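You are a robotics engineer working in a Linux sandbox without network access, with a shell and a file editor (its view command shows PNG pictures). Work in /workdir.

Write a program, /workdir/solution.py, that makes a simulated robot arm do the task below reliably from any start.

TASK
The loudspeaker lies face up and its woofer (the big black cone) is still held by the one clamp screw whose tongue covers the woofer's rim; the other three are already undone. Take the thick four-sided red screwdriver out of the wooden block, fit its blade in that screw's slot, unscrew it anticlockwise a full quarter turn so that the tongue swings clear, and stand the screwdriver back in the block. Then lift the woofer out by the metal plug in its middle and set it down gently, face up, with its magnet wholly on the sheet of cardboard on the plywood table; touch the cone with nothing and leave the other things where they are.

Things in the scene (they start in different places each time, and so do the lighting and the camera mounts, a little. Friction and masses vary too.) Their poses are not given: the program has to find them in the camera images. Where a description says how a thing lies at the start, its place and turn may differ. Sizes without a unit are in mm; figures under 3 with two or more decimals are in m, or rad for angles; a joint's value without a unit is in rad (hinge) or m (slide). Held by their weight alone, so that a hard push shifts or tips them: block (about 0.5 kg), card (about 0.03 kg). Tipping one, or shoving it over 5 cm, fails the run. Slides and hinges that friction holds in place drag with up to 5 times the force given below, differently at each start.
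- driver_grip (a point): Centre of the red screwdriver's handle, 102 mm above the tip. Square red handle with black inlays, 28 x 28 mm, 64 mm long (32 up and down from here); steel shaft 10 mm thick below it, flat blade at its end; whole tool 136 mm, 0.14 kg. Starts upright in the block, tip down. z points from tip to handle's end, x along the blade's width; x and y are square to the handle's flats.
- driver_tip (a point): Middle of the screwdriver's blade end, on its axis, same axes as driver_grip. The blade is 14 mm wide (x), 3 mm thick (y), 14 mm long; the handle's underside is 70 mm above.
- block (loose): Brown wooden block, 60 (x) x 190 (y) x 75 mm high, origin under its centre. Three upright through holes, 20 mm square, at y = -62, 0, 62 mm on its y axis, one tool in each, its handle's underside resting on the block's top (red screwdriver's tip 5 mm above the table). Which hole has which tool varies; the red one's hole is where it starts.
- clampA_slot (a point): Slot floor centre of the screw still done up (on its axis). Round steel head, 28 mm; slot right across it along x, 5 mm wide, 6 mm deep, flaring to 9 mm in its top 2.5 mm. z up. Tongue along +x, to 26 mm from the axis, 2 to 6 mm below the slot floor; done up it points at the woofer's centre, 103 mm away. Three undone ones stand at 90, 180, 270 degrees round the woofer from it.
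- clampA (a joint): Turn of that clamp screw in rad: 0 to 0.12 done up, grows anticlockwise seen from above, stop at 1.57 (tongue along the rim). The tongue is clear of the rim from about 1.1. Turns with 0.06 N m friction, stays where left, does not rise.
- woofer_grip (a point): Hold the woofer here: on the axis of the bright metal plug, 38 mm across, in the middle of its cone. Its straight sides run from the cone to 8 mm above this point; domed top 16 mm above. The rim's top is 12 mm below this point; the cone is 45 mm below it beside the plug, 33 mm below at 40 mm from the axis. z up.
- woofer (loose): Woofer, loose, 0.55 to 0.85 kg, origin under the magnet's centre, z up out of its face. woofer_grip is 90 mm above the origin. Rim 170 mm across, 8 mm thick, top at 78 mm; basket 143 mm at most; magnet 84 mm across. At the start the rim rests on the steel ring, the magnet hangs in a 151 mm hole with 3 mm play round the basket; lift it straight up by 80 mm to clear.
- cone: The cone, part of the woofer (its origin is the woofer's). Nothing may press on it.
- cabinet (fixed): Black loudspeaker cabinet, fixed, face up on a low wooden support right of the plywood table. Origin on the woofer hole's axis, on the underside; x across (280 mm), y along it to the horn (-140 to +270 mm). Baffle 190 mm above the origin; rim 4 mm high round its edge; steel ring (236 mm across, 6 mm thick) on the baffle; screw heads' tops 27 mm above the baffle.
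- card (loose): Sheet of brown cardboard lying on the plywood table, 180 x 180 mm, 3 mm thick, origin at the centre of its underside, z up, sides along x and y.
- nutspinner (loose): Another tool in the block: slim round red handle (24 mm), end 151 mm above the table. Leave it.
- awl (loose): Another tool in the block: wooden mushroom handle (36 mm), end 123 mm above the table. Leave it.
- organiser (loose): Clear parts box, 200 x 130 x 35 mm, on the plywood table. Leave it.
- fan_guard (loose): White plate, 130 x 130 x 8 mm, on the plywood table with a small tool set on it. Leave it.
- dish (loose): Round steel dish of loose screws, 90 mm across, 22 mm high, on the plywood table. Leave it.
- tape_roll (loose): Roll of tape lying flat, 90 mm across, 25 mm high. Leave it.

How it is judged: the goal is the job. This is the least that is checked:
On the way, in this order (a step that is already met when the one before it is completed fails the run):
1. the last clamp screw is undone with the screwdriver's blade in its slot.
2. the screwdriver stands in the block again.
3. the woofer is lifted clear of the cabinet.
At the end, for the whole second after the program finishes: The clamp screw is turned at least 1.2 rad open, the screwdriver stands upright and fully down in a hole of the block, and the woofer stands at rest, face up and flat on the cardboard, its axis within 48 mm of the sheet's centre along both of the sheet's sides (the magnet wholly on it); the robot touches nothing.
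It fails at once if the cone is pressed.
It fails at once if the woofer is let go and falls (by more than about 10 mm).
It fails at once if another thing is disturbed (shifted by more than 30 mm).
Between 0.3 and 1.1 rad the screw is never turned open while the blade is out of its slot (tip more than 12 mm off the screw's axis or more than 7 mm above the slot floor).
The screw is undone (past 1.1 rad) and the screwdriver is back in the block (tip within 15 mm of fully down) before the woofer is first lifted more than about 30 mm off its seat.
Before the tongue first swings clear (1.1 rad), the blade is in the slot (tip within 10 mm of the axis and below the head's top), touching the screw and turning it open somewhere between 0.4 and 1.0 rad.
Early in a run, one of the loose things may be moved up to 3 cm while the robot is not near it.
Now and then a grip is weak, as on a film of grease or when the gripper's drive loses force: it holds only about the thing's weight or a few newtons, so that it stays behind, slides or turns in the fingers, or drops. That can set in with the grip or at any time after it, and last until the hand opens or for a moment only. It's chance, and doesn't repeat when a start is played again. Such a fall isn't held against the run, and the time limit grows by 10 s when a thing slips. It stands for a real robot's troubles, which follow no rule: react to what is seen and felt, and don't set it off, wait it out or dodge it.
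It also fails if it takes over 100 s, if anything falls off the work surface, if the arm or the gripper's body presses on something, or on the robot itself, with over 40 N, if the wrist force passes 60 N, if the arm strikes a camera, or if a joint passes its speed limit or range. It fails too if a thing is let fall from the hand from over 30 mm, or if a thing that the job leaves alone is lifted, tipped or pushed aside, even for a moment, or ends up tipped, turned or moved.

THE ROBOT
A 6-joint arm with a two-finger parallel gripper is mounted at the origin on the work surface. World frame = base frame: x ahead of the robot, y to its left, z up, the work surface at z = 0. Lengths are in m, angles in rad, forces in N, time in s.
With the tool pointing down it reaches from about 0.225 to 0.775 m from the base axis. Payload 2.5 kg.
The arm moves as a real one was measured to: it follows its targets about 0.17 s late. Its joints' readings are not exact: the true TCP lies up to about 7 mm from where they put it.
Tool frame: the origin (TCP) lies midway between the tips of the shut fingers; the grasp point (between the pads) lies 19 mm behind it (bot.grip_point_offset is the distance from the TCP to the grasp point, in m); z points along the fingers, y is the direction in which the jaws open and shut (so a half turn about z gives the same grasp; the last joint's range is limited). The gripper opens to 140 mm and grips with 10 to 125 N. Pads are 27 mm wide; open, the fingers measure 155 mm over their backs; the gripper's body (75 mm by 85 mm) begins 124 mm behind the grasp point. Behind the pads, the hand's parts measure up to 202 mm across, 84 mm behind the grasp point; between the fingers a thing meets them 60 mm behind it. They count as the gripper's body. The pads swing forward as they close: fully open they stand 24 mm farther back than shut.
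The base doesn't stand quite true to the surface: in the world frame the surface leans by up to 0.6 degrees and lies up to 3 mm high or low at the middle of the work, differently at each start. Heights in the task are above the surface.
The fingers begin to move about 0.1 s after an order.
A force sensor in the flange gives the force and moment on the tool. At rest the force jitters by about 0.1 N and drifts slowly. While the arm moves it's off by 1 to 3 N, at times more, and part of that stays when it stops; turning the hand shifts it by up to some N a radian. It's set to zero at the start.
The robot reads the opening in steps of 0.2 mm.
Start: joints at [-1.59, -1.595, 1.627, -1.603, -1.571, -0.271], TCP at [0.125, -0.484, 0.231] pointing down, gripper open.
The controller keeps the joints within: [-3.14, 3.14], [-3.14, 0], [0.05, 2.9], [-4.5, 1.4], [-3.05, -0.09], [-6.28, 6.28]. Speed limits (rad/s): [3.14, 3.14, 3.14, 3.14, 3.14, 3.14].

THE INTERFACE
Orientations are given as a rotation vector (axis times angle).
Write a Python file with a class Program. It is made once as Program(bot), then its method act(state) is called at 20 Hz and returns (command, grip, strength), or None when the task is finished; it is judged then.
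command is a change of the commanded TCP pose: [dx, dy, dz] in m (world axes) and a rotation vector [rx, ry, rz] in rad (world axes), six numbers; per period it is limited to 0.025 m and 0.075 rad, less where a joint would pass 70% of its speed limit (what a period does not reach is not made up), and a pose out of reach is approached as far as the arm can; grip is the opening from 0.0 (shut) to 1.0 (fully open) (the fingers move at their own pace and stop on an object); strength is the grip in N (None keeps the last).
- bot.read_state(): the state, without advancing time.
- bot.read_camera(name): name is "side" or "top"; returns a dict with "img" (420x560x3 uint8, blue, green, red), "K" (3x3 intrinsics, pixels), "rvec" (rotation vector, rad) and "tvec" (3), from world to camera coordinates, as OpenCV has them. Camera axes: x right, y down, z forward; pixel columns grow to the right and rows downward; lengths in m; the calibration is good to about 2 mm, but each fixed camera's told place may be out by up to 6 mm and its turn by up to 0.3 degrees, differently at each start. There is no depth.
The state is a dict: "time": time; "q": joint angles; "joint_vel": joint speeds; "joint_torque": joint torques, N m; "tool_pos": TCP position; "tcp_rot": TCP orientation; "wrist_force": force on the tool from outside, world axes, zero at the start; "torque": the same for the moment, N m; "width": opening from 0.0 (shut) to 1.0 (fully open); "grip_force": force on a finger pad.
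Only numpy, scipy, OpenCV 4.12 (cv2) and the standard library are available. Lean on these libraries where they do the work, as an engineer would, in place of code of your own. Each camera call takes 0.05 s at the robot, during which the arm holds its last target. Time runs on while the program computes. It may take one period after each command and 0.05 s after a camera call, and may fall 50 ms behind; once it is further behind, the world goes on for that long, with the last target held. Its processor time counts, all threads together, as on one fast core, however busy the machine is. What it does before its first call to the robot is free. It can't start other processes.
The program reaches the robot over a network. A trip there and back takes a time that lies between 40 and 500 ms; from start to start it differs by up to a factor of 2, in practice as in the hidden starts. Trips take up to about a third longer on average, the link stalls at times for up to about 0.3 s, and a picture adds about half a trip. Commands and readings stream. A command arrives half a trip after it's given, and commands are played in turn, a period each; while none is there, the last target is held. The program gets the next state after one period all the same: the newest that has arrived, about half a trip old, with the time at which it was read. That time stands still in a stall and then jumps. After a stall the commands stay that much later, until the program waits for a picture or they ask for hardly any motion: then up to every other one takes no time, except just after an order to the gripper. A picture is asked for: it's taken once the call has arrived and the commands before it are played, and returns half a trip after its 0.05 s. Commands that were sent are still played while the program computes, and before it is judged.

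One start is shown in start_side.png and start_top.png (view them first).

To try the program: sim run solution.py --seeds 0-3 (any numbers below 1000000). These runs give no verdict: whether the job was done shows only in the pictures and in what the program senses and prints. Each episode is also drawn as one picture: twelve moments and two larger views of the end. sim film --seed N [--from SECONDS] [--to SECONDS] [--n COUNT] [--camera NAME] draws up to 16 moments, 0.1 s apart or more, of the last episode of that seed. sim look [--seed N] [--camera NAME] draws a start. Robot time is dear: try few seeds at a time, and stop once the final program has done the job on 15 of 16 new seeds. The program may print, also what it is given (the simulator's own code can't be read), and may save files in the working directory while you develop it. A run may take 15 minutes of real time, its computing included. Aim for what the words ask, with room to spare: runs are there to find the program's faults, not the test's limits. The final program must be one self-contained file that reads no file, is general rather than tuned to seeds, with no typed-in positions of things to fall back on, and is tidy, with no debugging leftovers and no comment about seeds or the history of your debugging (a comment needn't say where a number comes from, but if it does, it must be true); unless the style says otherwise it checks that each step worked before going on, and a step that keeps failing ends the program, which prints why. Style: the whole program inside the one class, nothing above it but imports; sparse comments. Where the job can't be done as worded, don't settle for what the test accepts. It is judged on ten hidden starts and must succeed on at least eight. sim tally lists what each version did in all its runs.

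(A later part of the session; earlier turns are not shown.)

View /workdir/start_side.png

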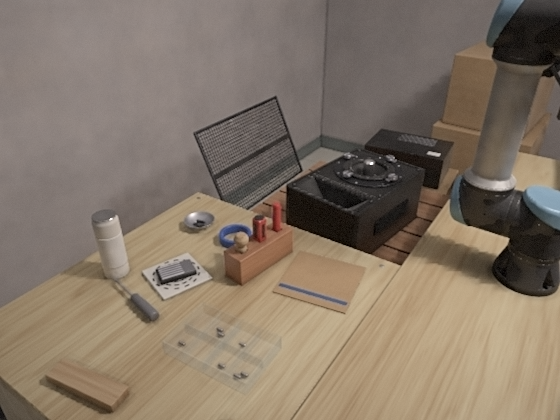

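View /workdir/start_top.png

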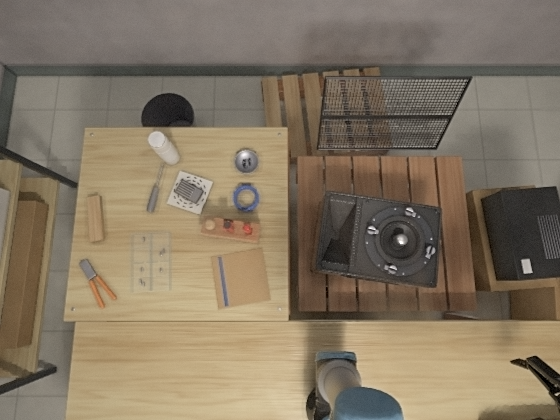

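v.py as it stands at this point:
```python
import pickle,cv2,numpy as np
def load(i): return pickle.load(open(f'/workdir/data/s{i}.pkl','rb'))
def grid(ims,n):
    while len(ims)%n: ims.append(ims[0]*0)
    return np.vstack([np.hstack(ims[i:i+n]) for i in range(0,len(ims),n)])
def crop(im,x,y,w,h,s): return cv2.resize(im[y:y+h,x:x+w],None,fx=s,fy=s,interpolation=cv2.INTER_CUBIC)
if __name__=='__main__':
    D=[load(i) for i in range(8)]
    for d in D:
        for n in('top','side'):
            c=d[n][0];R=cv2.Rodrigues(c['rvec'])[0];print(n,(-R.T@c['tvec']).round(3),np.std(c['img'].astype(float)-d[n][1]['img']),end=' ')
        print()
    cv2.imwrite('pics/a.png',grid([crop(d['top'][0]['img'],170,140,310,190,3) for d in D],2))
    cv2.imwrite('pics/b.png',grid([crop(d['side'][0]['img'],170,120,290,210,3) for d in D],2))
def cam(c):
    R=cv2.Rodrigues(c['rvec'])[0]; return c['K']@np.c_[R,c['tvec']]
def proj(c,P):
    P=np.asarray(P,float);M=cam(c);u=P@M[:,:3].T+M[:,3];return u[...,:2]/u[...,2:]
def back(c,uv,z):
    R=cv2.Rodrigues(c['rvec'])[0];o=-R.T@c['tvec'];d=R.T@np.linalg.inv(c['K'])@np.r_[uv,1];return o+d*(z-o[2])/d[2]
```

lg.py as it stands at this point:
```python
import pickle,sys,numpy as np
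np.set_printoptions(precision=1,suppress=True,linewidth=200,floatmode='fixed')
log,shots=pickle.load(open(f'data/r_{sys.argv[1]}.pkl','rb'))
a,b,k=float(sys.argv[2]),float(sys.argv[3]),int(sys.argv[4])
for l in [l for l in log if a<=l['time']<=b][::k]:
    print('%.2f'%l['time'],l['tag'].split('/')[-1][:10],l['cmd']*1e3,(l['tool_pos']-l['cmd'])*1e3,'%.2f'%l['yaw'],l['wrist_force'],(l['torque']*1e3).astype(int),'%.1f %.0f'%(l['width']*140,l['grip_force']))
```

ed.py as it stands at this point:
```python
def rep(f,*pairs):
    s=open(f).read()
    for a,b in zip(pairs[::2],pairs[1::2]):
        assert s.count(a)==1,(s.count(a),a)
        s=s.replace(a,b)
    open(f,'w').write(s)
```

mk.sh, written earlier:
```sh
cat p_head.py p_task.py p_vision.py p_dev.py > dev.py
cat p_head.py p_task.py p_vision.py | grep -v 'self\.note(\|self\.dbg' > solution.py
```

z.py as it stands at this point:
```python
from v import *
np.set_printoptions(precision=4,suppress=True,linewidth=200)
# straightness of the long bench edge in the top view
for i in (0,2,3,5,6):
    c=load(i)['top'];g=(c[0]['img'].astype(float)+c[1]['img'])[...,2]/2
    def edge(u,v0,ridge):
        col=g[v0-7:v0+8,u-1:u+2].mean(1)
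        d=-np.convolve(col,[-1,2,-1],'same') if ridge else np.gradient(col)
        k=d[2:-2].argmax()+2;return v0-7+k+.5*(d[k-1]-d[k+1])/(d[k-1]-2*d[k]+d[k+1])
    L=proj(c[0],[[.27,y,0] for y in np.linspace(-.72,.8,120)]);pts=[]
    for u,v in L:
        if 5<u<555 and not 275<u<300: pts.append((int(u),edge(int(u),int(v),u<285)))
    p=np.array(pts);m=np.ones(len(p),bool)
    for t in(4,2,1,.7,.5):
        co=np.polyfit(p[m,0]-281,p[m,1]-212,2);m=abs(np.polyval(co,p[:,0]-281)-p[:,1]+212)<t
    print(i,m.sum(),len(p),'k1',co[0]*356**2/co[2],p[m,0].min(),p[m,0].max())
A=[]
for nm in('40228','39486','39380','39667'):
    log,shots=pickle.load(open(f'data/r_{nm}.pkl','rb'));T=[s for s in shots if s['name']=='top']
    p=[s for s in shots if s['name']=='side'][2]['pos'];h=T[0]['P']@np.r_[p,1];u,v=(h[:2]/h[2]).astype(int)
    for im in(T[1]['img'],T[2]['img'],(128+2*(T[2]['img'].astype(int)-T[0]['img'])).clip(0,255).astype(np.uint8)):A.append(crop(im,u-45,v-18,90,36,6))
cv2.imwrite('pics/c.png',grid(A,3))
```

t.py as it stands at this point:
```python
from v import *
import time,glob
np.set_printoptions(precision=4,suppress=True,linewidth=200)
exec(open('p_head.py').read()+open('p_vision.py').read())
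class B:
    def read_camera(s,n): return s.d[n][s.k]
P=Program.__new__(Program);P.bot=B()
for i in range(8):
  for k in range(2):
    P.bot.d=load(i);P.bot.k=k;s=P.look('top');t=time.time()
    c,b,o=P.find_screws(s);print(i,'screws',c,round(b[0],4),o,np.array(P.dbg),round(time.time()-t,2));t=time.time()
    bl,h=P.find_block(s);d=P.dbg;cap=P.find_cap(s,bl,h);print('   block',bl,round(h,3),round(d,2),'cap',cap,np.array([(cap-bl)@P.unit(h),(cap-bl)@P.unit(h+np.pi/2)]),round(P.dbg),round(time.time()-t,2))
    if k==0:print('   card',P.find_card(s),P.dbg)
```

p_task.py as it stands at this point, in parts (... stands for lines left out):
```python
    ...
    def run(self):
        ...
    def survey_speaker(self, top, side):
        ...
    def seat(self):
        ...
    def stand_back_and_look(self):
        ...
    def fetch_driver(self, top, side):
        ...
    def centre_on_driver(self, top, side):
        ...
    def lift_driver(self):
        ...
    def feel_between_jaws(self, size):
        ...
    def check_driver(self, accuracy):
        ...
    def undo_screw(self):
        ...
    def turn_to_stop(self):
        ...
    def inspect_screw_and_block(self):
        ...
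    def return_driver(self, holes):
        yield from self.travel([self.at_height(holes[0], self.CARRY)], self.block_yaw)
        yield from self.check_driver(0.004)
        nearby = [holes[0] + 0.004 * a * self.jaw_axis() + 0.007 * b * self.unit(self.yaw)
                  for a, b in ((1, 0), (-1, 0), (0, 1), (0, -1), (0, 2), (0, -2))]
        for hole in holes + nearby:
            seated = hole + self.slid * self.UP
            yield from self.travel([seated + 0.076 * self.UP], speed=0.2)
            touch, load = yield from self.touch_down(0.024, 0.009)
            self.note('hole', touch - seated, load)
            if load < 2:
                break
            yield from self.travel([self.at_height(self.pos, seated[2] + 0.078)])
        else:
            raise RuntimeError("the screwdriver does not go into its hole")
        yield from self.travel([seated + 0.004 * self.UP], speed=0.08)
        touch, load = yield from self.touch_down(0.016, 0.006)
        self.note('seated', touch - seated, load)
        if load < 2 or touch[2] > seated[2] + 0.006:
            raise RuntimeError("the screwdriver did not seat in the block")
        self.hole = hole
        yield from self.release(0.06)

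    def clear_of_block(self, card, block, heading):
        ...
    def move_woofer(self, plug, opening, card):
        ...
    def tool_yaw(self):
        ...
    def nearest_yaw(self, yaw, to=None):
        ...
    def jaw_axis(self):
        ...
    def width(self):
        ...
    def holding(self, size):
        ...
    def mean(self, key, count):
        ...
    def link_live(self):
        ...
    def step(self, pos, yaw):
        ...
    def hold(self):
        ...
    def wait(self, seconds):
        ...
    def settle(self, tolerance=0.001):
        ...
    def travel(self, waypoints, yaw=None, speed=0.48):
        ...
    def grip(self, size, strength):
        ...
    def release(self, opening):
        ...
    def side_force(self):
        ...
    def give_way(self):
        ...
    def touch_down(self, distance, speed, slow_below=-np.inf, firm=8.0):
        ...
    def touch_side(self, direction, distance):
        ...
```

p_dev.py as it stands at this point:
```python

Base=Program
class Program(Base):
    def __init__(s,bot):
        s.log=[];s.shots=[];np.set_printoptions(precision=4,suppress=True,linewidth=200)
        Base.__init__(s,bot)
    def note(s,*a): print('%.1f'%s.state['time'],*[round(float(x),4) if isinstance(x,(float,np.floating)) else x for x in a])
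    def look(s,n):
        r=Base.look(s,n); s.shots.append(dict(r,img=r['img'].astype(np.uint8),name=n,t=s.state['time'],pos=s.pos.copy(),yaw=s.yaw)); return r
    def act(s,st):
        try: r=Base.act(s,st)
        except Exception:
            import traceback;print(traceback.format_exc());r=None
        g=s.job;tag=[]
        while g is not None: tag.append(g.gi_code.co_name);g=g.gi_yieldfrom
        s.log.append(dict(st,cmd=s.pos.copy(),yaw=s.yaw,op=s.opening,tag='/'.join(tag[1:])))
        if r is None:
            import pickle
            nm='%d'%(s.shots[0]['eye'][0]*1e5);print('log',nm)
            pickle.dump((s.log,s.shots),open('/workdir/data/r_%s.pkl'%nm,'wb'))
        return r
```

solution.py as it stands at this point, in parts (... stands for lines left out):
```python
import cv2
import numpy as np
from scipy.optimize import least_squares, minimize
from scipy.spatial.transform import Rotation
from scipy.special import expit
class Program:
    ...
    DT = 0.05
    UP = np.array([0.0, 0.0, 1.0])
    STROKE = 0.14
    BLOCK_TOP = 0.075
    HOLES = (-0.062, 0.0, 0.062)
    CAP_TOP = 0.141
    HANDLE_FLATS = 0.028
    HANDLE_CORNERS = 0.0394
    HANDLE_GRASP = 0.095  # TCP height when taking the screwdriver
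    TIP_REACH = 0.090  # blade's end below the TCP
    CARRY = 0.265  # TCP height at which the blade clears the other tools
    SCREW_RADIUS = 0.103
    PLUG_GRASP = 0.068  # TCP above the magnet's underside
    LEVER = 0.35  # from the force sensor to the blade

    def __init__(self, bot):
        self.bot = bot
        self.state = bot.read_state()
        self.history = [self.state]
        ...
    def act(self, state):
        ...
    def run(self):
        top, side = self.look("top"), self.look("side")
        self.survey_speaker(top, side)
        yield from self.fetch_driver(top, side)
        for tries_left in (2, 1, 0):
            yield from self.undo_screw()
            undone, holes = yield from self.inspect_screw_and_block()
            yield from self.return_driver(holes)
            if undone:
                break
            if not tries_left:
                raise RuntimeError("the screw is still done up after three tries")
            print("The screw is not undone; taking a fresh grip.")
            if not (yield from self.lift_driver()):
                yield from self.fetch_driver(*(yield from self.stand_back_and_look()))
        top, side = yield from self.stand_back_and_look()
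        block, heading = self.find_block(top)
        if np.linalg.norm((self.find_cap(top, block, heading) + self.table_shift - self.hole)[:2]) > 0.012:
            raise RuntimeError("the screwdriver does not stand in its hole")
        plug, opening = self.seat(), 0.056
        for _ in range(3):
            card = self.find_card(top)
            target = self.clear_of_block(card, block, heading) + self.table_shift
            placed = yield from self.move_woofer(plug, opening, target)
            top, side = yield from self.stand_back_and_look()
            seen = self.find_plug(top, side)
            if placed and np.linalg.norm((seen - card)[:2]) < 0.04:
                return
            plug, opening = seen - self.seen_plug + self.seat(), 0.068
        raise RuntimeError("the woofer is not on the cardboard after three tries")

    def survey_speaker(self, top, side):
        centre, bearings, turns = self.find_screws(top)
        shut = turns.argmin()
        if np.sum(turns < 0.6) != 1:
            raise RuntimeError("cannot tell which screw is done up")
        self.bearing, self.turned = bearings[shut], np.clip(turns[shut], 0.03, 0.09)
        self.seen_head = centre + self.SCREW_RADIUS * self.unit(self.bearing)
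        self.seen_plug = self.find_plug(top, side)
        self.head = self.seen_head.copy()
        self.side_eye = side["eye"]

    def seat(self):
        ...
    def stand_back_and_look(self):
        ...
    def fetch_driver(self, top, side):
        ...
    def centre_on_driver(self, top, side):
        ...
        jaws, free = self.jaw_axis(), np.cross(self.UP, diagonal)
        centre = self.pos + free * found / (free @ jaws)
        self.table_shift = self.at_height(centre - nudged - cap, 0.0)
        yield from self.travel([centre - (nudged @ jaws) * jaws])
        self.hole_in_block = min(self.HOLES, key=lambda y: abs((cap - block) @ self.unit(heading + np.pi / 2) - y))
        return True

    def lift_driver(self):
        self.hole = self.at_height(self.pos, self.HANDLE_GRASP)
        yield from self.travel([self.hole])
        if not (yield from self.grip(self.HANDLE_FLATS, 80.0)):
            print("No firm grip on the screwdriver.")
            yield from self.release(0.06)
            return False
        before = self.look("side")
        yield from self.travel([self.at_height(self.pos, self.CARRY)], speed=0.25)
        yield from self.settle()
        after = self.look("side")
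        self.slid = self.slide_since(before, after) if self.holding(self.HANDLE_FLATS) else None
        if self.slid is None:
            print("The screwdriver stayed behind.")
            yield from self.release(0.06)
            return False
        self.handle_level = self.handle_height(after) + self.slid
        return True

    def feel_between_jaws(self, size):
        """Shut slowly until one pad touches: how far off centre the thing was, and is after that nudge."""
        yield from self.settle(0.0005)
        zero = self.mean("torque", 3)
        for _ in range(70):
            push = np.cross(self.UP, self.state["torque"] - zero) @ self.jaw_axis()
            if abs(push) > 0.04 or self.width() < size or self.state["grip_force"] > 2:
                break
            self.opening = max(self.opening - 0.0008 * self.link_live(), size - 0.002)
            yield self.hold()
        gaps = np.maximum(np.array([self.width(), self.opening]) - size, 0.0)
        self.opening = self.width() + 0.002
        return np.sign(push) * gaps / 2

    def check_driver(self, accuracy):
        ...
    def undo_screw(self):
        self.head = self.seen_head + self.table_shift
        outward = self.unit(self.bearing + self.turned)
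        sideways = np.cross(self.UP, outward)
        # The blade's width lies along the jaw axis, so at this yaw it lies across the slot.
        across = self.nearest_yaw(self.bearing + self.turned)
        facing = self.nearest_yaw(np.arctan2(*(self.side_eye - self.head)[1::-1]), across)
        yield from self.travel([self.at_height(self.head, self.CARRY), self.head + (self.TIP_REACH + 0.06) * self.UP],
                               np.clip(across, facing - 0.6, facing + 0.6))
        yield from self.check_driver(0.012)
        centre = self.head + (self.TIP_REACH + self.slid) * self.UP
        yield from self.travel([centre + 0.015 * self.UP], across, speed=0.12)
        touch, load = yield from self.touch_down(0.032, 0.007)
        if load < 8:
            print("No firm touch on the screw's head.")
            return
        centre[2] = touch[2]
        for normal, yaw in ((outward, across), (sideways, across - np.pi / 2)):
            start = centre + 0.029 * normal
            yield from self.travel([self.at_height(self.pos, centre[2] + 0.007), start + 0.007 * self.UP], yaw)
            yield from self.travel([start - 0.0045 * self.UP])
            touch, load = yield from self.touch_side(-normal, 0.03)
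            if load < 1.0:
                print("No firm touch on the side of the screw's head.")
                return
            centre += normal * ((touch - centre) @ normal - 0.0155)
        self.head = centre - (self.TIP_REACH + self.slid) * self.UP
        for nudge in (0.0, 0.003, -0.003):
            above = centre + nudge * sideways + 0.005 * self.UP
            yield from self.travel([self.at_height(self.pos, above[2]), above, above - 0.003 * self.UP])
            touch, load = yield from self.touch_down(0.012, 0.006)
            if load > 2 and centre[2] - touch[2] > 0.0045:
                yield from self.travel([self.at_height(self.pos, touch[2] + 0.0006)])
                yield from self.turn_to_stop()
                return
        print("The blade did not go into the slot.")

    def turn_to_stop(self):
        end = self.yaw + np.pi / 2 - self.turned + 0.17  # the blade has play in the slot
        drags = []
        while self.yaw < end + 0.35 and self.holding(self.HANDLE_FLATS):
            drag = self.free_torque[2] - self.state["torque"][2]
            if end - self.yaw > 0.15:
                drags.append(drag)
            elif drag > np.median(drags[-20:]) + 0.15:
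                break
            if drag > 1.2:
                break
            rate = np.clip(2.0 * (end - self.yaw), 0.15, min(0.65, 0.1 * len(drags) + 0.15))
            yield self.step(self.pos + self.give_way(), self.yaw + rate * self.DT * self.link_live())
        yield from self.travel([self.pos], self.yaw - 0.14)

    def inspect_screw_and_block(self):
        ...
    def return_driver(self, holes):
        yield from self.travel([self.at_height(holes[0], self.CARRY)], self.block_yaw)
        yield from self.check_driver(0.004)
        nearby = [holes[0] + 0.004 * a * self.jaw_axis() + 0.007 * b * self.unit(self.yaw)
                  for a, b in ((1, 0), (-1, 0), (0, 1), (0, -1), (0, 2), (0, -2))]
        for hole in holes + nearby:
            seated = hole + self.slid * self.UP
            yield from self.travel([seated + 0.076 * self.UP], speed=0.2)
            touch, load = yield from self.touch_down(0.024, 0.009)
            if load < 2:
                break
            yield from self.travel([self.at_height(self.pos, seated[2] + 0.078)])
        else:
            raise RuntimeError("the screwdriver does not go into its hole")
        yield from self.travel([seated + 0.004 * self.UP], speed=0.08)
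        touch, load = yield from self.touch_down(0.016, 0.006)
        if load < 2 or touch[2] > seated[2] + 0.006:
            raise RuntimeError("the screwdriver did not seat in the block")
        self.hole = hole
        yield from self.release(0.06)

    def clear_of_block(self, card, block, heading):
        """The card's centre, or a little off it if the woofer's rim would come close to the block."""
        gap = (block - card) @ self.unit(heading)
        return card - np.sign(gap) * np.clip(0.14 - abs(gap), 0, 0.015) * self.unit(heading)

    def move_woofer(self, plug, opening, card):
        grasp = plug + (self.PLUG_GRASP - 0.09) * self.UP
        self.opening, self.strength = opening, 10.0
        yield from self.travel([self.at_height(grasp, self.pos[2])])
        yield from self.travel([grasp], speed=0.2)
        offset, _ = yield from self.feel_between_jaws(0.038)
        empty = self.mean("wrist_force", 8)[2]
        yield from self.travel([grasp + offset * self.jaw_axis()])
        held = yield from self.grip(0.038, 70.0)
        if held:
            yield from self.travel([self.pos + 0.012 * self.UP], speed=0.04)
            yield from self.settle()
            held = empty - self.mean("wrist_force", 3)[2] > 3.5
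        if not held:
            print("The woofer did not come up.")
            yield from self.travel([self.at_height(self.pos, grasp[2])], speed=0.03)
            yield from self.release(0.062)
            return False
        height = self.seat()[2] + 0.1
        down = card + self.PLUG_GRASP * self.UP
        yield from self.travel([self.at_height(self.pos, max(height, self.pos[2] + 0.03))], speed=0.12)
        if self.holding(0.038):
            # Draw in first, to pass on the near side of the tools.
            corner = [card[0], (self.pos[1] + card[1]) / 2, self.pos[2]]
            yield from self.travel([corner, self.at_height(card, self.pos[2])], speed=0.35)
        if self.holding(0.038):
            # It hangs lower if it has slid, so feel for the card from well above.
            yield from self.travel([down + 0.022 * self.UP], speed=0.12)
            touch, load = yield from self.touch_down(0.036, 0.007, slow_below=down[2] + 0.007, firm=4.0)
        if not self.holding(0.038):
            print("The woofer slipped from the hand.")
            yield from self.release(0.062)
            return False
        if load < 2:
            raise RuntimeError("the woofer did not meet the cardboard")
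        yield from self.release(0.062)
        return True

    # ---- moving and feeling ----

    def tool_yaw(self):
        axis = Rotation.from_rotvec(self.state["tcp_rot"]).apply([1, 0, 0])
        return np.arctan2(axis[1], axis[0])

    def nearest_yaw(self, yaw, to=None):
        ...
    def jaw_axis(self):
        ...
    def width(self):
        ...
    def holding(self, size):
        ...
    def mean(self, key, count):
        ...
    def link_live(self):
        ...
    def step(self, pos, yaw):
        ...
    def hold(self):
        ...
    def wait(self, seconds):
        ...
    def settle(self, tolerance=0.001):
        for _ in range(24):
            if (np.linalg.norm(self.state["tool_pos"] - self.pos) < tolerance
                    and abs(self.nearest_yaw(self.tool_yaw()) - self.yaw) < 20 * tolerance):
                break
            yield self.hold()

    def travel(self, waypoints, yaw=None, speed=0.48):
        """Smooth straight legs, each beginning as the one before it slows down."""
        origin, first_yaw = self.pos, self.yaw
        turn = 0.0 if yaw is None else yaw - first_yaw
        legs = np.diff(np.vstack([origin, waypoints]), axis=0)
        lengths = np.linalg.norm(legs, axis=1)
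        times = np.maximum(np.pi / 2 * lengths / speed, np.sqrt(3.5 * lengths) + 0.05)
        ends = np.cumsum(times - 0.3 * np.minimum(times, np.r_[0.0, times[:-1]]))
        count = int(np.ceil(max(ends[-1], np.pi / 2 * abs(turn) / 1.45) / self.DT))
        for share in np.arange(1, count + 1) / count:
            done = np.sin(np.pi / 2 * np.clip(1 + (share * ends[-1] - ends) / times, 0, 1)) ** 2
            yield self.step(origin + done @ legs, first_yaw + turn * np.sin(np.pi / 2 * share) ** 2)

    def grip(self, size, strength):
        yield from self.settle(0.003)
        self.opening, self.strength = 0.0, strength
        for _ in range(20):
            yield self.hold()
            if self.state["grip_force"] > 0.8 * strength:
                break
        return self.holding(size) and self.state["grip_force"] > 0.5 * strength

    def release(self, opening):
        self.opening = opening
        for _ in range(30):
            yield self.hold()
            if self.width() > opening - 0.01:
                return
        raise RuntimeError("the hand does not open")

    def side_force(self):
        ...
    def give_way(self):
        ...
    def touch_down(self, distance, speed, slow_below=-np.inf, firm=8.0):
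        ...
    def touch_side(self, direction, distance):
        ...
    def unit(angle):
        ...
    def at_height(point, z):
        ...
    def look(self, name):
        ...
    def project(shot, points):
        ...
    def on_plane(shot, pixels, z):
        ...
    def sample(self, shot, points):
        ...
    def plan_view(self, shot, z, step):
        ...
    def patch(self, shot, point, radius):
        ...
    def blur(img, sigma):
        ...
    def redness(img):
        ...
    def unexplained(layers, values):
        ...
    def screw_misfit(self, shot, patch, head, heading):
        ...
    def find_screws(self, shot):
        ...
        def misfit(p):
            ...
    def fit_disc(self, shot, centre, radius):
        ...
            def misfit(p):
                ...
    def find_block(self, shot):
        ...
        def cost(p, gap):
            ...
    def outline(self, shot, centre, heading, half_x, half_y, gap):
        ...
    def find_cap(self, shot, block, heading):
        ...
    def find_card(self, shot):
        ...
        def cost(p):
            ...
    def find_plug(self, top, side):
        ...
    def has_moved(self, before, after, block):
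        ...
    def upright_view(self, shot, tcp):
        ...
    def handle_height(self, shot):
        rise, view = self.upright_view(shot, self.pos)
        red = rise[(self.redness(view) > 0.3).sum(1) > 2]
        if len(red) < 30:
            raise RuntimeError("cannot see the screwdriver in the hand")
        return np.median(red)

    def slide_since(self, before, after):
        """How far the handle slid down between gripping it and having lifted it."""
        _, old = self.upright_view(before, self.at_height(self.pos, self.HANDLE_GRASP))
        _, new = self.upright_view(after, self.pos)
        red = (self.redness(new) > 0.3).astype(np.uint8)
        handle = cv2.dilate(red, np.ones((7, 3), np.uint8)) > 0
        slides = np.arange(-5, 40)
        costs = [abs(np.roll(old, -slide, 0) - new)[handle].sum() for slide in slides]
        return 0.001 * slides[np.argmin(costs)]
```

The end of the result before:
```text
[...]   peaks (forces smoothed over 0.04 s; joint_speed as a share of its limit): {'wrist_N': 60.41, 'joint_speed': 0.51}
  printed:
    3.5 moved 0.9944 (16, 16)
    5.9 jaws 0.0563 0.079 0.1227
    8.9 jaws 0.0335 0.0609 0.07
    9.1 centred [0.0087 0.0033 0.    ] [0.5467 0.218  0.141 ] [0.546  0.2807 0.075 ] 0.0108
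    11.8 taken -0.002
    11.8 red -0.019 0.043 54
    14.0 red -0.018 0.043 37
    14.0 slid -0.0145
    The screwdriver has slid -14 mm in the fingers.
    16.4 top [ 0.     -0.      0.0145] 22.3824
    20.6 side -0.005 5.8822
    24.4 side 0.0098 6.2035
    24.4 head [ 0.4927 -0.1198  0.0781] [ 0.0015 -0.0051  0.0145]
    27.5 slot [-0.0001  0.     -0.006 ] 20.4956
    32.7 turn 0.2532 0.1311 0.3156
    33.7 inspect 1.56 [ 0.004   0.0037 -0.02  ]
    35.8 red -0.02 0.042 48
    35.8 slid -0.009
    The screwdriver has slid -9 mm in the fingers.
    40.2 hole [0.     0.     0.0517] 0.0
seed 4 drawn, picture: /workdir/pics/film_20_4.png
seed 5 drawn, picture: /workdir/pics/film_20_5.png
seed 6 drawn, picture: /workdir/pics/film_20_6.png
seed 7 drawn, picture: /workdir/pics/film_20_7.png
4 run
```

```bash
cd /workdir; cat > z.py <<'E'
from v import *
exec(open('solution.py').read());P=Program.__new__(Program)
rows=[]
for nm in('39295','37600','39667','43050','39380','39486'):
    import glob
    f=glob.glob(f'data/r_{nm}.pkl') or glob.glob('data/r_37*.pkl')
    log,shots=pickle.load(open(f[0],'rb'));A=[]
    S=[s for s in shots if s['name']=='side' and 20<min(log,key=lambda l:abs(l['time']-s['t']))['width']*140<30][-4:]
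    for s in S:
        s['img']=s['img'].astype(np.float32);_,v=P.upright_view(s,s['pos']);r=(P.redness(v)*500).clip(0,255)
        A.append(cv2.resize(np.hstack([v,np.dstack([r]*3)])[::-1].astype(np.uint8),None,fx=1.6,fy=1.6))
    while len(A)<4:A.append(A[0]*0)
    rows+=A
cv2.imwrite('pics/c.png',grid(rows,8))
E
python3 z.py; python3 lg.py 39475 9.0 12.6 2; echo;  python3 lg.py 43050 10.1 12.4 2
```

View /workdir/pics/c.png

```text
9.03 feel_betwe [618.9 300.4  95.0] [-0.0  0.0  0.0] -1.46 [0.8 0.1 0.4] [ 25 -83 -26] 46.9 0
9.12 feel_betwe [618.9 300.4  95.0] [-0.0 -0.0 -0.0] -1.46 [0.8 0.0 0.5] [ 32 -83 -15] 45.3 0
9.22 feel_betwe [618.9 300.4  95.0] [-0.0 -0.0 -0.0] -1.46 [0.7 0.3 0.1] [ 35 -73 -23] 43.8 0
9.28 feel_betwe [618.9 300.4  95.0] [-0.0  0.0 -0.0] -1.46 [ 0.7 -0.0  0.1] [ 31 -72 -16] 42.9 0
9.40 travel [619.8 299.9  95.0] [-0.9  0.5 -0.0] -1.46 [ 0.8 -0.1  0.2] [ 34 -87 -24] 41.2 0
9.53 travel [625.0 296.8  95.0] [-6.1  3.7 -0.0] -1.46 [ 0.5 -0.0  0.5] [ 29 -75 -14] 38.8 0
9.62 travel [628.2 294.8  95.0] [-9.3  5.6 -0.0] -1.46 [ 0.5 -0.1  0.5] [ 31 -76 -23] 38.8 0
9.73 settle [628.2 294.8  95.0] [-9.3  5.6  0.0] -1.46 [ 0.6 -0.1  0.5] [ 27 -90 -22] 36.9 0
9.83 settle [628.2 294.8  95.0] [-9.1  5.4  0.0] -1.46 [0.1 0.1 0.6] [ 66 -24 -18] 37.3 0
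9.91 settle [628.2 294.8  95.0] [-7.7  4.7  0.0] -1.46 [0.3 0.5 0.1] [ 62  -7 -12] 43.1 0
10.03 settle [628.2 294.8  95.0] [-3.2  1.9  0.0] -1.46 [ 0.4 -0.4  0.2] [-24 -69 -11] 43.3 0
10.12 grip [628.2 294.8  95.0] [-1.2  0.7 -0.0] -1.46 [ 0.4  0.0 -0.0] [  7 -11  -8] 43.3 0
10.23 grip [628.2 294.8  95.0] [-0.3  0.2 -0.0] -1.46 [ 0.5  0.1 -0.1] [62 47 -7] 43.3 0
10.33 grip [628.2 294.8  95.0] [-0.1  0.1 -0.0] -1.46 [ 0.2  0.1 -0.0] [ 52  52 -12] 43.3 0
10.42 grip [628.2 294.8  95.0] [-0.1  0.0  0.0] -1.46 [ 0.4  0.3 -0.0] [43 62 -3] 43.3 0
10.49 grip [628.2 294.8  95.0] [-0.1  0.0 -0.0] -1.46 [-1.1  0.7  0.5] [ 98 312  -1] 40.9 0
11.07 travel [628.2 294.8  98.4] [-0.2  0.0 -3.6] -1.46 [-0.8  0.2 -0.0] [ -1 407   6] 27.9 6
11.17 travel [628.2 294.8 108.5] [ -0.2   0.0 -13.6] -1.46 [-0.8  0.3  0.1] [-15 416   7] 27.9 6
11.28 travel [628.2 294.8 124.3] [ -0.2  -0.0 -29.5] -1.46 [ 0.0  0.1 -0.3] [-17 398   3] 27.9 6
11.35 travel [628.2 294.8 144.7] [ -0.3  -0.0 -49.4] -1.46 [-0.4  0.1 -0.8] [ -5 335 -15] 27.9 6
11.46 travel [628.2 294.8 167.9] [ -0.3  -0.1 -69.0] -1.46 [-0.4 -0.1 -1.3] [ -6 166 -14] 27.9 6
11.57 travel [628.2 294.8 192.1] [ -0.3  -0.0 -83.3] -1.46 [ 0.2  0.0 -1.7] [ -2 183  -8] 27.9 4
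11.66 travel [628.2 294.8 215.3] [ -0.1  -0.0 -93.1] -1.46 [-0.2  0.0 -0.9] [ -4 170 -15] 27.7 5
11.72 travel [628.2 294.8 235.7] [  -0.0    0.0 -102.9] -1.46 [-0.4 -0.6 -0.9] [ -9 117 -18] 27.7 6
11.88 travel [628.2 294.8 251.5] [  0.4   0.1 -84.4] -1.46 [ 0.9 -1.1  0.3] [  9 -66 -25] 0.3 0
11.97 travel [628.2 294.8 261.6] [  0.5   0.2 -70.9] -1.46 [0.9 0.2 0.0] [ 27 -62 -17] 0.0 0
12.07 travel [628.2 294.8 265.0] [  0.6   0.2 -51.8] -1.46 [ 0.5  1.0 -0.4] [ 22 -50 -12] 0.0 0
12.15 settle [628.2 294.8 265.0] [  0.6   0.2 -36.5] -1.46 [0.5 0.0 1.3] [ -1 -40 -21] 0.0 0
12.27 settle [628.2 294.8 265.0] [  0.5   0.1 -17.8] -1.46 [1.0 0.5 1.0] [  2 -50 -23] 0.0 0
12.38 settle [628.2 294.8 265.0] [ 0.3  0.1 -6.7] -1.46 [ 0.9 -0.1  0.7] [ 20 -62 -18] 0.0 0
12.47 settle [628.2 294.8 265.0] [ 0.2  0.1 -2.3] -1.46 [1.0 0.4 0.0] [ 13 -42 -13] 0.0 0
12.57 release [628.2 294.8 265.0] [ 0.1  0.0 -0.6] -1.46 [-0.0  0.0 -0.1] [ 15 -44 -15] 0.0 0

10.11 grip [559.1 319.3  95.0] [-1.7 -0.2  0.0] -1.48 [ 0.2 -0.4  0.3] [ -2 -11   8] 27.9 10
10.20 grip [559.1 319.3  95.0] [-1.7 -0.2  0.0] -1.48 [-0.4 -0.6  0.9] [-26 101   9] 27.9 10
10.30 grip [559.1 319.3  95.0] [-1.1 -0.1  0.0] -1.48 [ 0.2 -0.5  0.3] [ 25 -18  -1] 29.9 0
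10.40 grip [559.1 319.3  95.0] [-0.4 -0.0 -0.0] -1.48 [-0.5 -0.4  0.7] [ 7 87 18] 29.9 0
10.86 travel [559.1 319.3  98.4] [-0.0  0.0 -3.4] -1.48 [-0.1 -0.1  0.1] [16 55  2] 27.9 6
10.96 travel [559.1 319.3 108.5] [ -0.0   0.0 -13.5] -1.48 [-0.2 -0.1  0.3] [21 44 12] 27.9 6
11.04 travel [559.1 319.3 124.3] [ -0.0  -0.0 -29.3] -1.48 [-0.1 -0.2  0.3] [41 10  3] 27.9 6
11.17 travel [559.1 319.3 144.7] [ -0.1  -0.0 -48.5] -1.48 [ 1.0 -0.2 -0.9] [  35 -122    4] 27.9 6
11.26 travel [559.1 319.3 167.9] [ -0.2  -0.1 -67.2] -1.48 [ 0.6 -0.2 -1.7] [  30 -146   -3] 27.9 5
11.36 travel [559.1 319.3 192.1] [ -0.1  -0.0 -81.1] -1.48 [ 0.2 -0.4 -1.4] [ 18 -84   7] 27.9 4
11.43 travel [559.1 319.3 215.3] [ -0.0  -0.0 -93.0] -1.48 [ 0.3 -0.0 -1.2] [ 14 -21   0] 27.7 5
11.53 travel [559.1 319.3 235.7] [  0.1   0.1 -96.2] -1.48 [ 0.3 -0.1 -0.9] [ 7 19  7] 27.7 6
11.66 travel [559.1 319.3 251.5] [  0.4   0.1 -82.4] -1.48 [ 1.1 -1.0 -0.5] [ 18 -47   7] 0.3 0
11.77 travel [559.1 319.3 261.6] [  0.6   0.2 -67.1] -1.48 [ 1.3 -0.2  0.2] [ -5 -49 -11] 0.0 0
11.85 travel [559.1 319.3 265.0] [  0.6   0.2 -51.8] -1.48 [ 1.3 -0.4  0.7] [ 10 -38  -3] 0.0 0
11.93 settle [559.1 319.3 265.0] [  0.6   0.2 -35.0] -1.48 [ 0.7 -0.8  0.8] [  6 -50 -12] 0.0 0
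12.03 settle [559.1 319.3 265.0] [  0.5   0.2 -19.8] -1.48 [ 0.4 -0.3  0.5] [ 15 -57  -6] 0.0 0
12.16 settle [559.1 319.3 265.0] [ 0.3  0.1 -5.8] -1.48 [ 0.4 -0.2  0.4] [ 10 -41  -4] 0.0 0
12.22 settle [559.1 319.3 265.0] [ 0.2  0.1 -2.7] -1.48 [ 0.3 -0.2  0.5] [  7 -37   9] 0.0 0
12.22 settle [559.1 319.3 265.0] [ 0.2  0.1 -2.7] -1.48 [ 0.3 -0.2  0.5] [  7 -37   9] 0.0 0
Traceback (most recent call last):
  File "/workdir/z.py", line 7, in <module>
    log,shots=pickle.load(open(f[0],'rb'));A=[]
                               ~^^^
IndexError: list index out of range
```

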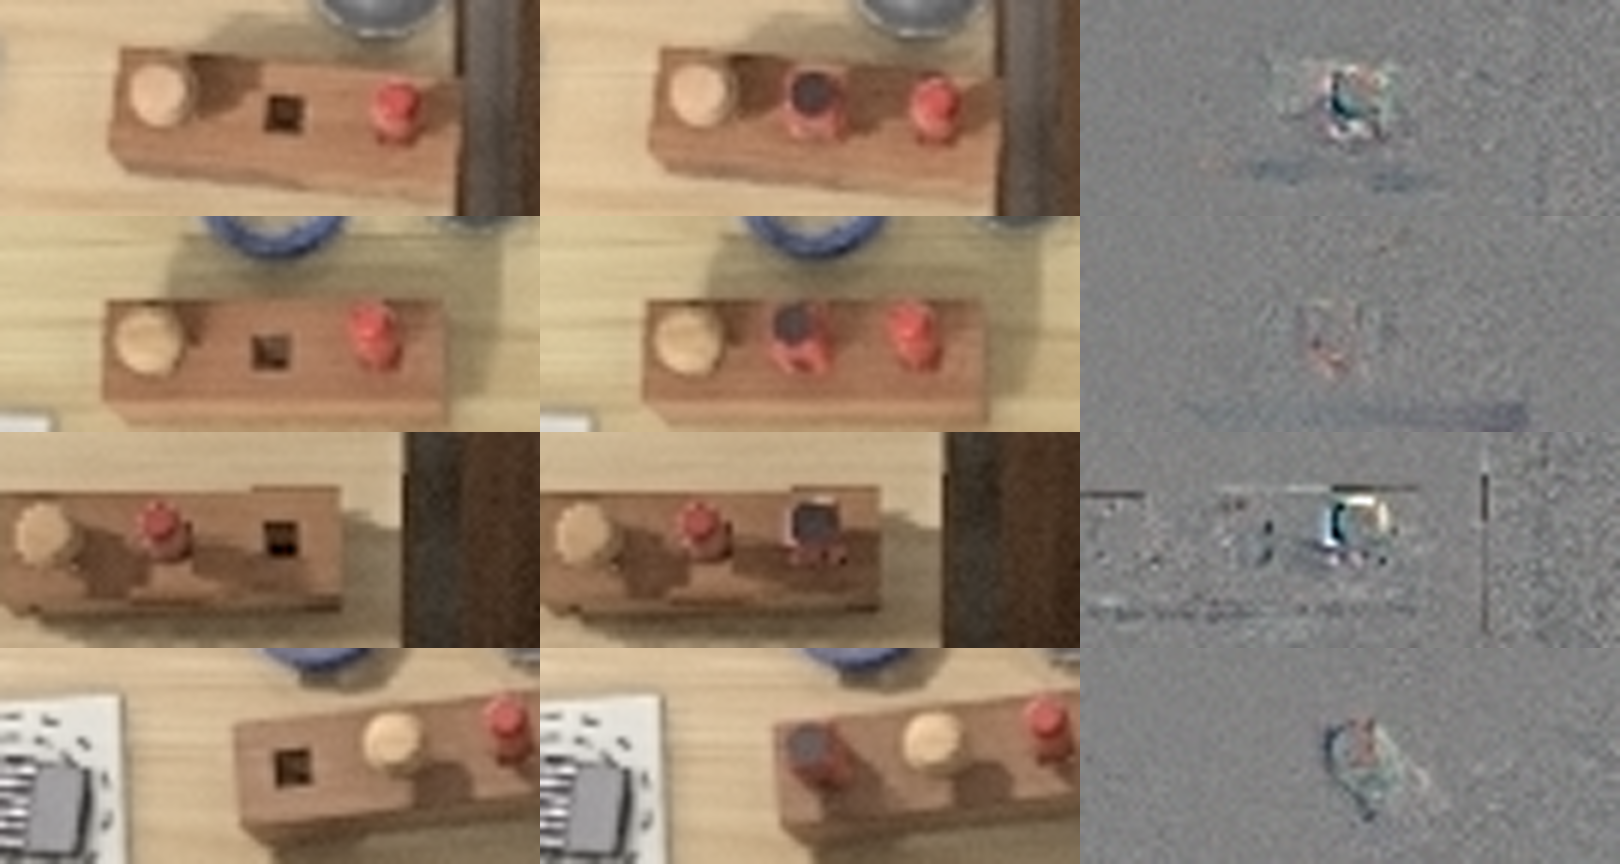

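```bash
cd /workdir; sed -i "s/'37600'/'39475'/" z.py; rm pics/c.png; python3 z.py
```

View /workdir/pics/c.png

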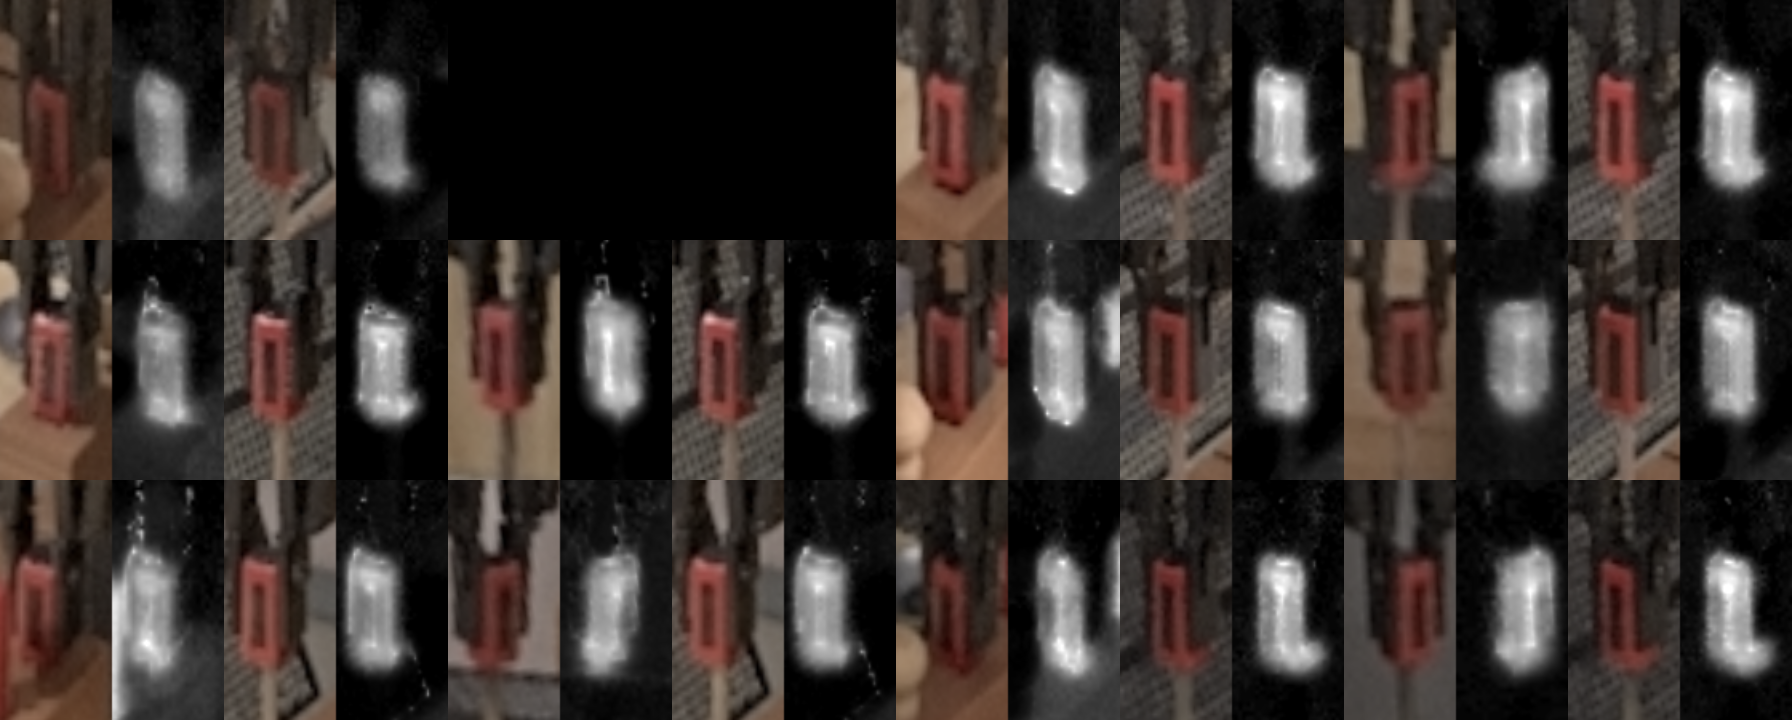

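```bash
cd /workdir; python3 - <<'E'
from ed import rep
s=open('p_vision.py').read()
def between(a,b): return s[s.index(a):s.index(b)]
rep('p_vision.py',between("        red = rise[(self","    def slide_since"),'''        red = cv2.blur(view[..., 2] - 2 * view[..., 1] + view[..., 0], (17, 3))
        profile = red[:, cv2.blur(red, (1, 64))[:, 15:-15].max(0).argmax() + 15]
        level = np.percentile(profile, 75)
        if level < 8:
            raise RuntimeError("cannot see the screwdriver in the hand")
        weights = np.clip(profile / level, 0.35, 0.65) - 0.35
        self.note('red', level, weights.sum() / .3)
        return np.average(rise, weights=weights)

''','''        red = (self.redness(new) > 0.3).astype(np.uint8)
        handle = cv2.dilate(red, np.ones((7, 3), np.uint8)) > 0
''','''        red = self.blur(self.redness(new), 2)
        handle = cv2.dilate((red > 0.6 * red.max()).astype(np.uint8), np.ones((7, 3), np.uint8)) > 0
''')
s=open('p_task.py').read()
rep('p_task.py',
between("        plug, opening = self.seat()","    def survey_speaker"),'''        card = self.find_card(top)
        target = self.clear_of_block(card, block, heading) + self.table_shift
        plug, opening = self.seat(), 0.056
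        for _ in range(3):
            yield from self.lift_woofer(plug, opening)
            yield from self.set_woofer_down(target)
            seen = self.find_plug(*(yield from self.stand_back_and_look()))
            plug, opening = seen - self.seen_plug + self.seat(), 0.068
            self.note('plug', seen - card, plug, plug - target)
            if np.linalg.norm((seen - card)[:2]) < 0.035 and abs(plug[2] - 0.093) < 0.02:
                return
        raise RuntimeError("the woofer is not on the cardboard after three tries")

''',
between("    def lift_driver","    def feel_between_jaws"),'''    def lift_driver(self):
        for _ in range(3):
            self.hole = self.at_height(self.pos, self.HANDLE_GRASP)
            yield from self.travel([self.hole])
            yield from self.grip(self.HANDLE_FLATS, 70.0)
            before = self.look("side")
            yield from self.travel([self.at_height(self.pos, self.CARRY)], speed=0.25)
            yield from self.settle()
            if not self.holding(self.HANDLE_FLATS):
                print("The screwdriver stayed behind.")
                yield from self.release(0.06)
                return False
            after = self.look("side")
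            self.slid = self.slide_since(before, after)
            self.handle_level = self.handle_height(after) + self.slid
            self.note('taken', self.slid)
            if self.slid < 0.005 and not self.grip_is_weak():
                return True
            print("The screwdriver is slipping; putting it back for a fresh grip.")
            yield from self.return_driver([self.hole])
        raise RuntimeError("the screwdriver keeps slipping")

''',
'''            if abs(push) > 0.04 or self.width() < size or self.state["grip_force"] > 2:
''','''            pad = self.state["grip_force"]
            if (abs(push) > 0.03 and pad > 0.02) or pad > 2 or self.width() < size:
''',
'self.check_driver(0.012)','self.check_driver(0.009)',
'''[centre + 0.015 * self.UP], across''','''[centre + (0.016 + max(-self.slid, 0)) * self.UP], across''',
'self.touch_down(0.032, 0.007)','self.touch_down(self.pos[2] - centre[2] + 0.018, 0.007)',
'''        while self.yaw < end + 0.35 and self.holding(self.HANDLE_FLATS):
''','''        while self.yaw < end + 0.35 and abs(self.width() - self.HANDLE_FLATS) < 0.003:
''',
between("        for hole in holes + nearby","        self.note('seated'"),'''        low, high = sorted((self.slid, 0.0)) if self.slid < 0 else (self.slid, self.slid)
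        for hole in holes + nearby:
            seated = hole + high * self.UP
            yield from self.travel([seated + 0.076 * self.UP], speed=0.2)
            touch, load = yield from self.touch_down(0.027 + high - low, 0.009)
            self.note('hole', touch - seated, load)
            if load < 2:
                break
            yield from self.travel([self.at_height(self.pos, seated[2] + 0.078)])
        else:
            raise RuntimeError("the screwdriver does not go into its hole")
        yield from self.travel([seated + 0.005 * self.UP], speed=0.08)
        touch, load = yield from self.touch_down(0.017 + high - low, 0.006)
''',
'''        low, high = sorted((self.slid, 0.0)) if self.slid < 0 else (self.slid, self.slid)
''','''        sunk, risen = max(self.slid, 0.0), max(-self.slid, 0.0)
''','hole + high *','hole + sunk *','0.027 + high - low','0.027 + risen','0.017 + high - low','0.017 + risen',
"if load < 2 or touch[2] > seated[2] + 0.006:","if touch[2] > seated[2] + 0.007:",
between("    def move_woofer","    # ---- moving and feeling"),'''    def lift_woofer(self, plug, opening):
        grasp = plug + (self.PLUG_GRASP - 0.09) * self.UP
        self.opening, self.strength = opening, 10.0
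        yield from self.travel([self.at_height(grasp, self.pos[2])])
        yield from self.travel([grasp], speed=0.2)
        offset, _ = yield from self.feel_between_jaws(self.PLUG)
        grasp += offset * self.jaw_axis()
        empty = self.mean("wrist_force", 8)[2]
        for _ in range(3):
            yield from self.travel([grasp])
            yield from self.grip(self.PLUG, 70.0)
            yield from self.travel([grasp + 0.009 * self.UP], speed=0.04)
            yield from self.settle(0.0015)
            self.note('weight', empty - self.mean("wrist_force", 3)[2], offset, self.width())
            if empty - self.mean("wrist_force", 3)[2] > 3.5 and not self.grip_is_weak():
                return
            print("The woofer did not come up; taking a fresh grip.")
            if self.grip_is_weak():
                yield from self.touch_down(0.009, 0.007)
            yield from self.release(0.056)
        raise RuntimeError("the woofer does not come up")

    def set_woofer_down(self, target):
        height = max(self.seat()[2] + 0.1, self.pos[2] + 0.03)
        down = target + self.PLUG_GRASP * self.UP
        yield from self.travel([self.at_height(self.pos, height)], speed=0.12)
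        if self.holding(self.PLUG):
            # Draw in first, to pass on the near side of the tools.
            corner = [target[0], (self.pos[1] + target[1]) / 2, height]
            yield from self.travel([corner, self.at_height(target, height)], speed=0.38)
        if self.holding(self.PLUG):
            # It hangs lower if it has slid, so feel for the card from well above.
            yield from self.travel([down + 0.022 * self.UP], speed=0.12, held=self.PLUG)
        if self.holding(self.PLUG):
            touch, load = yield from self.touch_down(0.036, 0.007, slow_below=down[2] + 0.007, firm=4.0)
            self.note('card', touch - down, load)
            if load < 2 and self.mean("wrist_force", 5)[2] < -4:
                raise RuntimeError("the woofer did not meet the cardboard")
        else:
            print("The woofer slipped from the hand.")
        yield from self.release(0.062)

''',
'speed=0.48):','speed=0.48, held=None):',
'''as the one before it slows down."""''','''as the one before it slows down. Stops if what is held is lost."""''',
'''            done = np.sin''','''            if held and not self.holding(held):
                return
            done = np.sin''',
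between("    def grip(self","    def release"),'''    def grip_is_weak(self):
        return self.state["grip_force"] < 35

    def grip(self, size, strength):
        yield from self.settle(0.003)
        for _ in range(3):
            self.opening, self.strength = 0.0, strength
            for _ in range(20):
                yield self.hold()
                if min(state["grip_force"] for state in self.history[-4:]) > 0.8 * strength:
                    break
            if not self.holding(size):
                raise RuntimeError("the fingers closed on nothing")
            if not self.grip_is_weak():
                return
            print("The grip is weak; gripping again.")
            yield from self.release(size + 0.025)
        raise RuntimeError("the grip stays weak")

''')
rep('p_head.py','''    PLUG_GRASP''','''    PLUG = 0.038
    PLUG_GRASP''','''        try:
''','''        if self.opening == 0 and self.grip_is_weak() and self.history[-2]["grip_force"] > state["grip_force"] + 10:
            self.strength = 125.0
        try:
''')
rep('p_dev.py',"        if r is None:\n","        if s.opening==0 and len(s.log)>2 and s.log[-2]['grip_force']>st['grip_force']+20: s.note('PAD FORCE FELL',st['grip_force'],st['width']*140)\n        if r is None or np.linalg.norm(st['wrist_force'])>42:\n")
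E
sh mk.sh; cat > z.py <<'E'
from v import *
import glob
exec(open('solution.py').read());P=Program.__new__(Program)
for f in glob.glob('data/r_*.pkl'):
    log,shots=pickle.load(open(f,'rb'))
    S=[dict(s,img=s['img'].astype(np.float32)) for s in shots if s['name']=='side' and 20<min(log,key=lambda l:abs(l['time']-s['t']))['width']*140<30][-4:]
    o=[]
    for s in S[1:]: P.pos=s['pos'];o.append(round(1e3*P.handle_height(s),1))
    P.pos=S[1]['pos'];print(f,np.array(o),P.slide_since(S[0],S[1]))
E
python3 z.py
```

```text
data/r_39475.pkl [7.8 7.8 7.6] -0.001
data/r_40228.pkl [4.2 0.4 0.5] -0.001
data/r_39486.pkl [4.6 6.4 4.7] -0.002
data/r_39295.pkl [4.8] 0.0
data/r_39380.pkl [6.5 3.8 7. ] -0.001
data/r_43050.pkl [12.  14.4 11.9] -0.001
data/r_39667.pkl [ 9.7 15.   9.8] -0.001
```

```bash
cd /workdir; (sim run dev.py --seeds 4; sim run dev.py --seeds 7-9) | grep -v ' red \|drawn\|printed'
```

```text
seed 4: ran (81.06 s, 0.11 s of it while the program computed)
  peaks (forces smoothed over 0.04 s; joint_speed as a share of its limit): {'wrist_N': 17.41, 'joint_speed': 0.45}
    3.4 moved 0.9894 (16, 16)
    6.4 jaws 0.0458 0.054 0.0923
    9.6 jaws 0.0292 0.1175 0.1565
    9.8 centred [0.003  0.0015 0.    ] [0.5597 0.2401 0.141 ] [0.5595 0.3007 0.075 ] -0.0377
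    10.7 PAD FORCE FELL 3.2952 27.873
    The screwdriver stayed behind.
    16.9 moved 0.991 (16, 16)
    19.7 jaws 0.0469 0.2343 0.2805
    22.9 jaws 0.0292 0.07 0.1092
    23.0 centred [0.0033 0.0019 0.    ] [0.559  0.2385 0.141 ] [0.5596 0.3007 0.075 ] -0.0408
    25.4 taken 0.0
    28.4 slid 0.0005
    32.3 top [-0.      0.      0.0027] 19.7957
    36.2 side -0.0004 5.8258
    40.2 side 0.0074 6.2753
    40.2 head [ 0.4796 -0.3329  0.0686] [ 0.0096 -0.0021  0.0027]
    43.2 slot [ 0.      0.     -0.0059] 19.1211
    48.4 turn 0.2393 0.1958 0.3743
    49.5 inspect 1.59 [-0.0037  0.0024 -0.02  ]
    52.3 slid 0.0
    57.0 hole [0.    0.    0.049] 0.0
    59.7 seated [-0.0001 -0.      0.0004] 16.147
    66.5 jaws 0.0388 0.792 1.2752
    67.8 weight 7.0021 0.0004 0.0349
    76.1 card [-0.0005 -0.0002  0.0059] 9.686
    79.0 plug [-0.0043 -0.0009  0.096 ] [0.4141 0.2918 0.0986] [ 0.0004 -0.0029  0.0956]
    Done.
    log 39295
1 run
seed 7: ran (68.81 s, 0.12 s of it while the program computed)
  peaks (forces smoothed over 0.04 s; joint_speed as a share of its limit): {'wrist_N': 22.14, 'joint_speed': 0.52}
    3.4 moved 0.995 (16, 16)
    5.9 jaws 0.0563 0.0846 0.1226
    8.9 jaws 0.0335 0.0581 0.07
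    9.1 centred [0.0087 0.0033 0.    ] [0.5467 0.218  0.141 ] [0.546  0.2807 0.075 ] 0.0108
    12.0 taken -0.002
    14.3 slid -0.0025
    18.7 top [-0.      0.      0.0019] 24.5675
    23.2 side -0.0051 6.1282
    26.9 side 0.0098 7.4129
    26.9 head [ 0.4928 -0.1199  0.0656] [ 0.0016 -0.0051  0.0019]
    29.9 slot [ 0.      0.     -0.0061] 23.3646
    35.0 turn 0.2457 0.1422 0.3178
    36.1 inspect 1.56 [ 0.0039  0.0037 -0.02  ]
    38.2 slid -0.0018
    43.2 hole [0.     0.     0.0467] 0.0
    46.1 seated [-0.0001  0.      0.0003] 21.9713
    52.8 jaws 0.041 0.4966 0.7165
    54.3 weight 8.6484 0.0015 0.0347
    63.8 card [-0.0005 -0.0002  0.003 ] 12.4617
    66.6 plug [0.0047 0.0032 0.099 ] [0.3866 0.3054 0.0966] [-0.0038 -0.0044  0.0936]
    Done.
    log 37562
seed 8: ran (92.49 s, 0.12 s of it while the program computed)
  peaks (forces smoothed over 0.04 s; joint_speed as a share of its limit): {'wrist_N': 16.51, 'joint_speed': 0.54}
    3.6 moved 0.9907 (16, 16)
    6.9 jaws 0.0419 -0.1065 0.1612
    9.8 jaws 0.0332 -0.0744 0.1212
    10.0 centred [-0.0034  0.0018  0.    ] [0.5919 0.324  0.141 ] [0.587  0.2585 0.075 ] -0.027
    12.7 taken -0.004
    13.8 PAD FORCE FELL 46.8945 27.189
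    15.6 slid -0.0067
    20.5 top [-0.0001  0.      0.0037] 5.5331
    No firm touch on the screw's head.
    21.6 inspect 0.0 [-0.005 -0.006 -0.02 ]
    24.4 slid -0.0062
    29.5 hole [0.     0.     0.0449] 0.0
    33.1 seated [-0.0001 -0.     -0.0017] 5.7093
    The screw is not undone; taking a fresh grip.
    36.2 taken -0.002
    39.1 slid -0.0047
    43.9 top [-0.      0.      0.0015] 19.4653
    46.9 side 0.0045 5.5353
    51.3 side 0.0049 6.9064
    51.3 head [ 0.5957 -0.2666  0.0693] [0.0032 0.0028 0.0015]
    54.4 slot [-0.     0.    -0.006] 16.3287
    59.8 turn 0.2548 0.2972 0.4958
    60.9 inspect 1.59 [-0.0048 -0.0057 -0.02  ]
    63.6 slid -0.0022
    68.3 hole [0.     0.     0.0467] 0.0
    71.0 seated [-0.0001 -0.      0.0001] 14.391
    77.8 jaws 0.0386 -0.6633 0.9696
    79.1 weight 7.3242 -0.0003 0.0325
    87.9 card [-0.0005 -0.0001  0.0032] 9.5436
    90.4 plug [-0.0069 -0.0049  0.1   ] [0.4419 0.233  0.0933] [ 0.0012 -0.004   0.0903]
    Done.
    log 42083
seed 9: ran (1.81 s, 0.08 s of it while the program computed)
  peaks (forces smoothed over 0.04 s; joint_speed as a share of its limit): {'wrist_N': 0.02, 'joint_speed': 0.0}
    Giving up: cannot tell which screw is done up
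    log 40331
3 run
```

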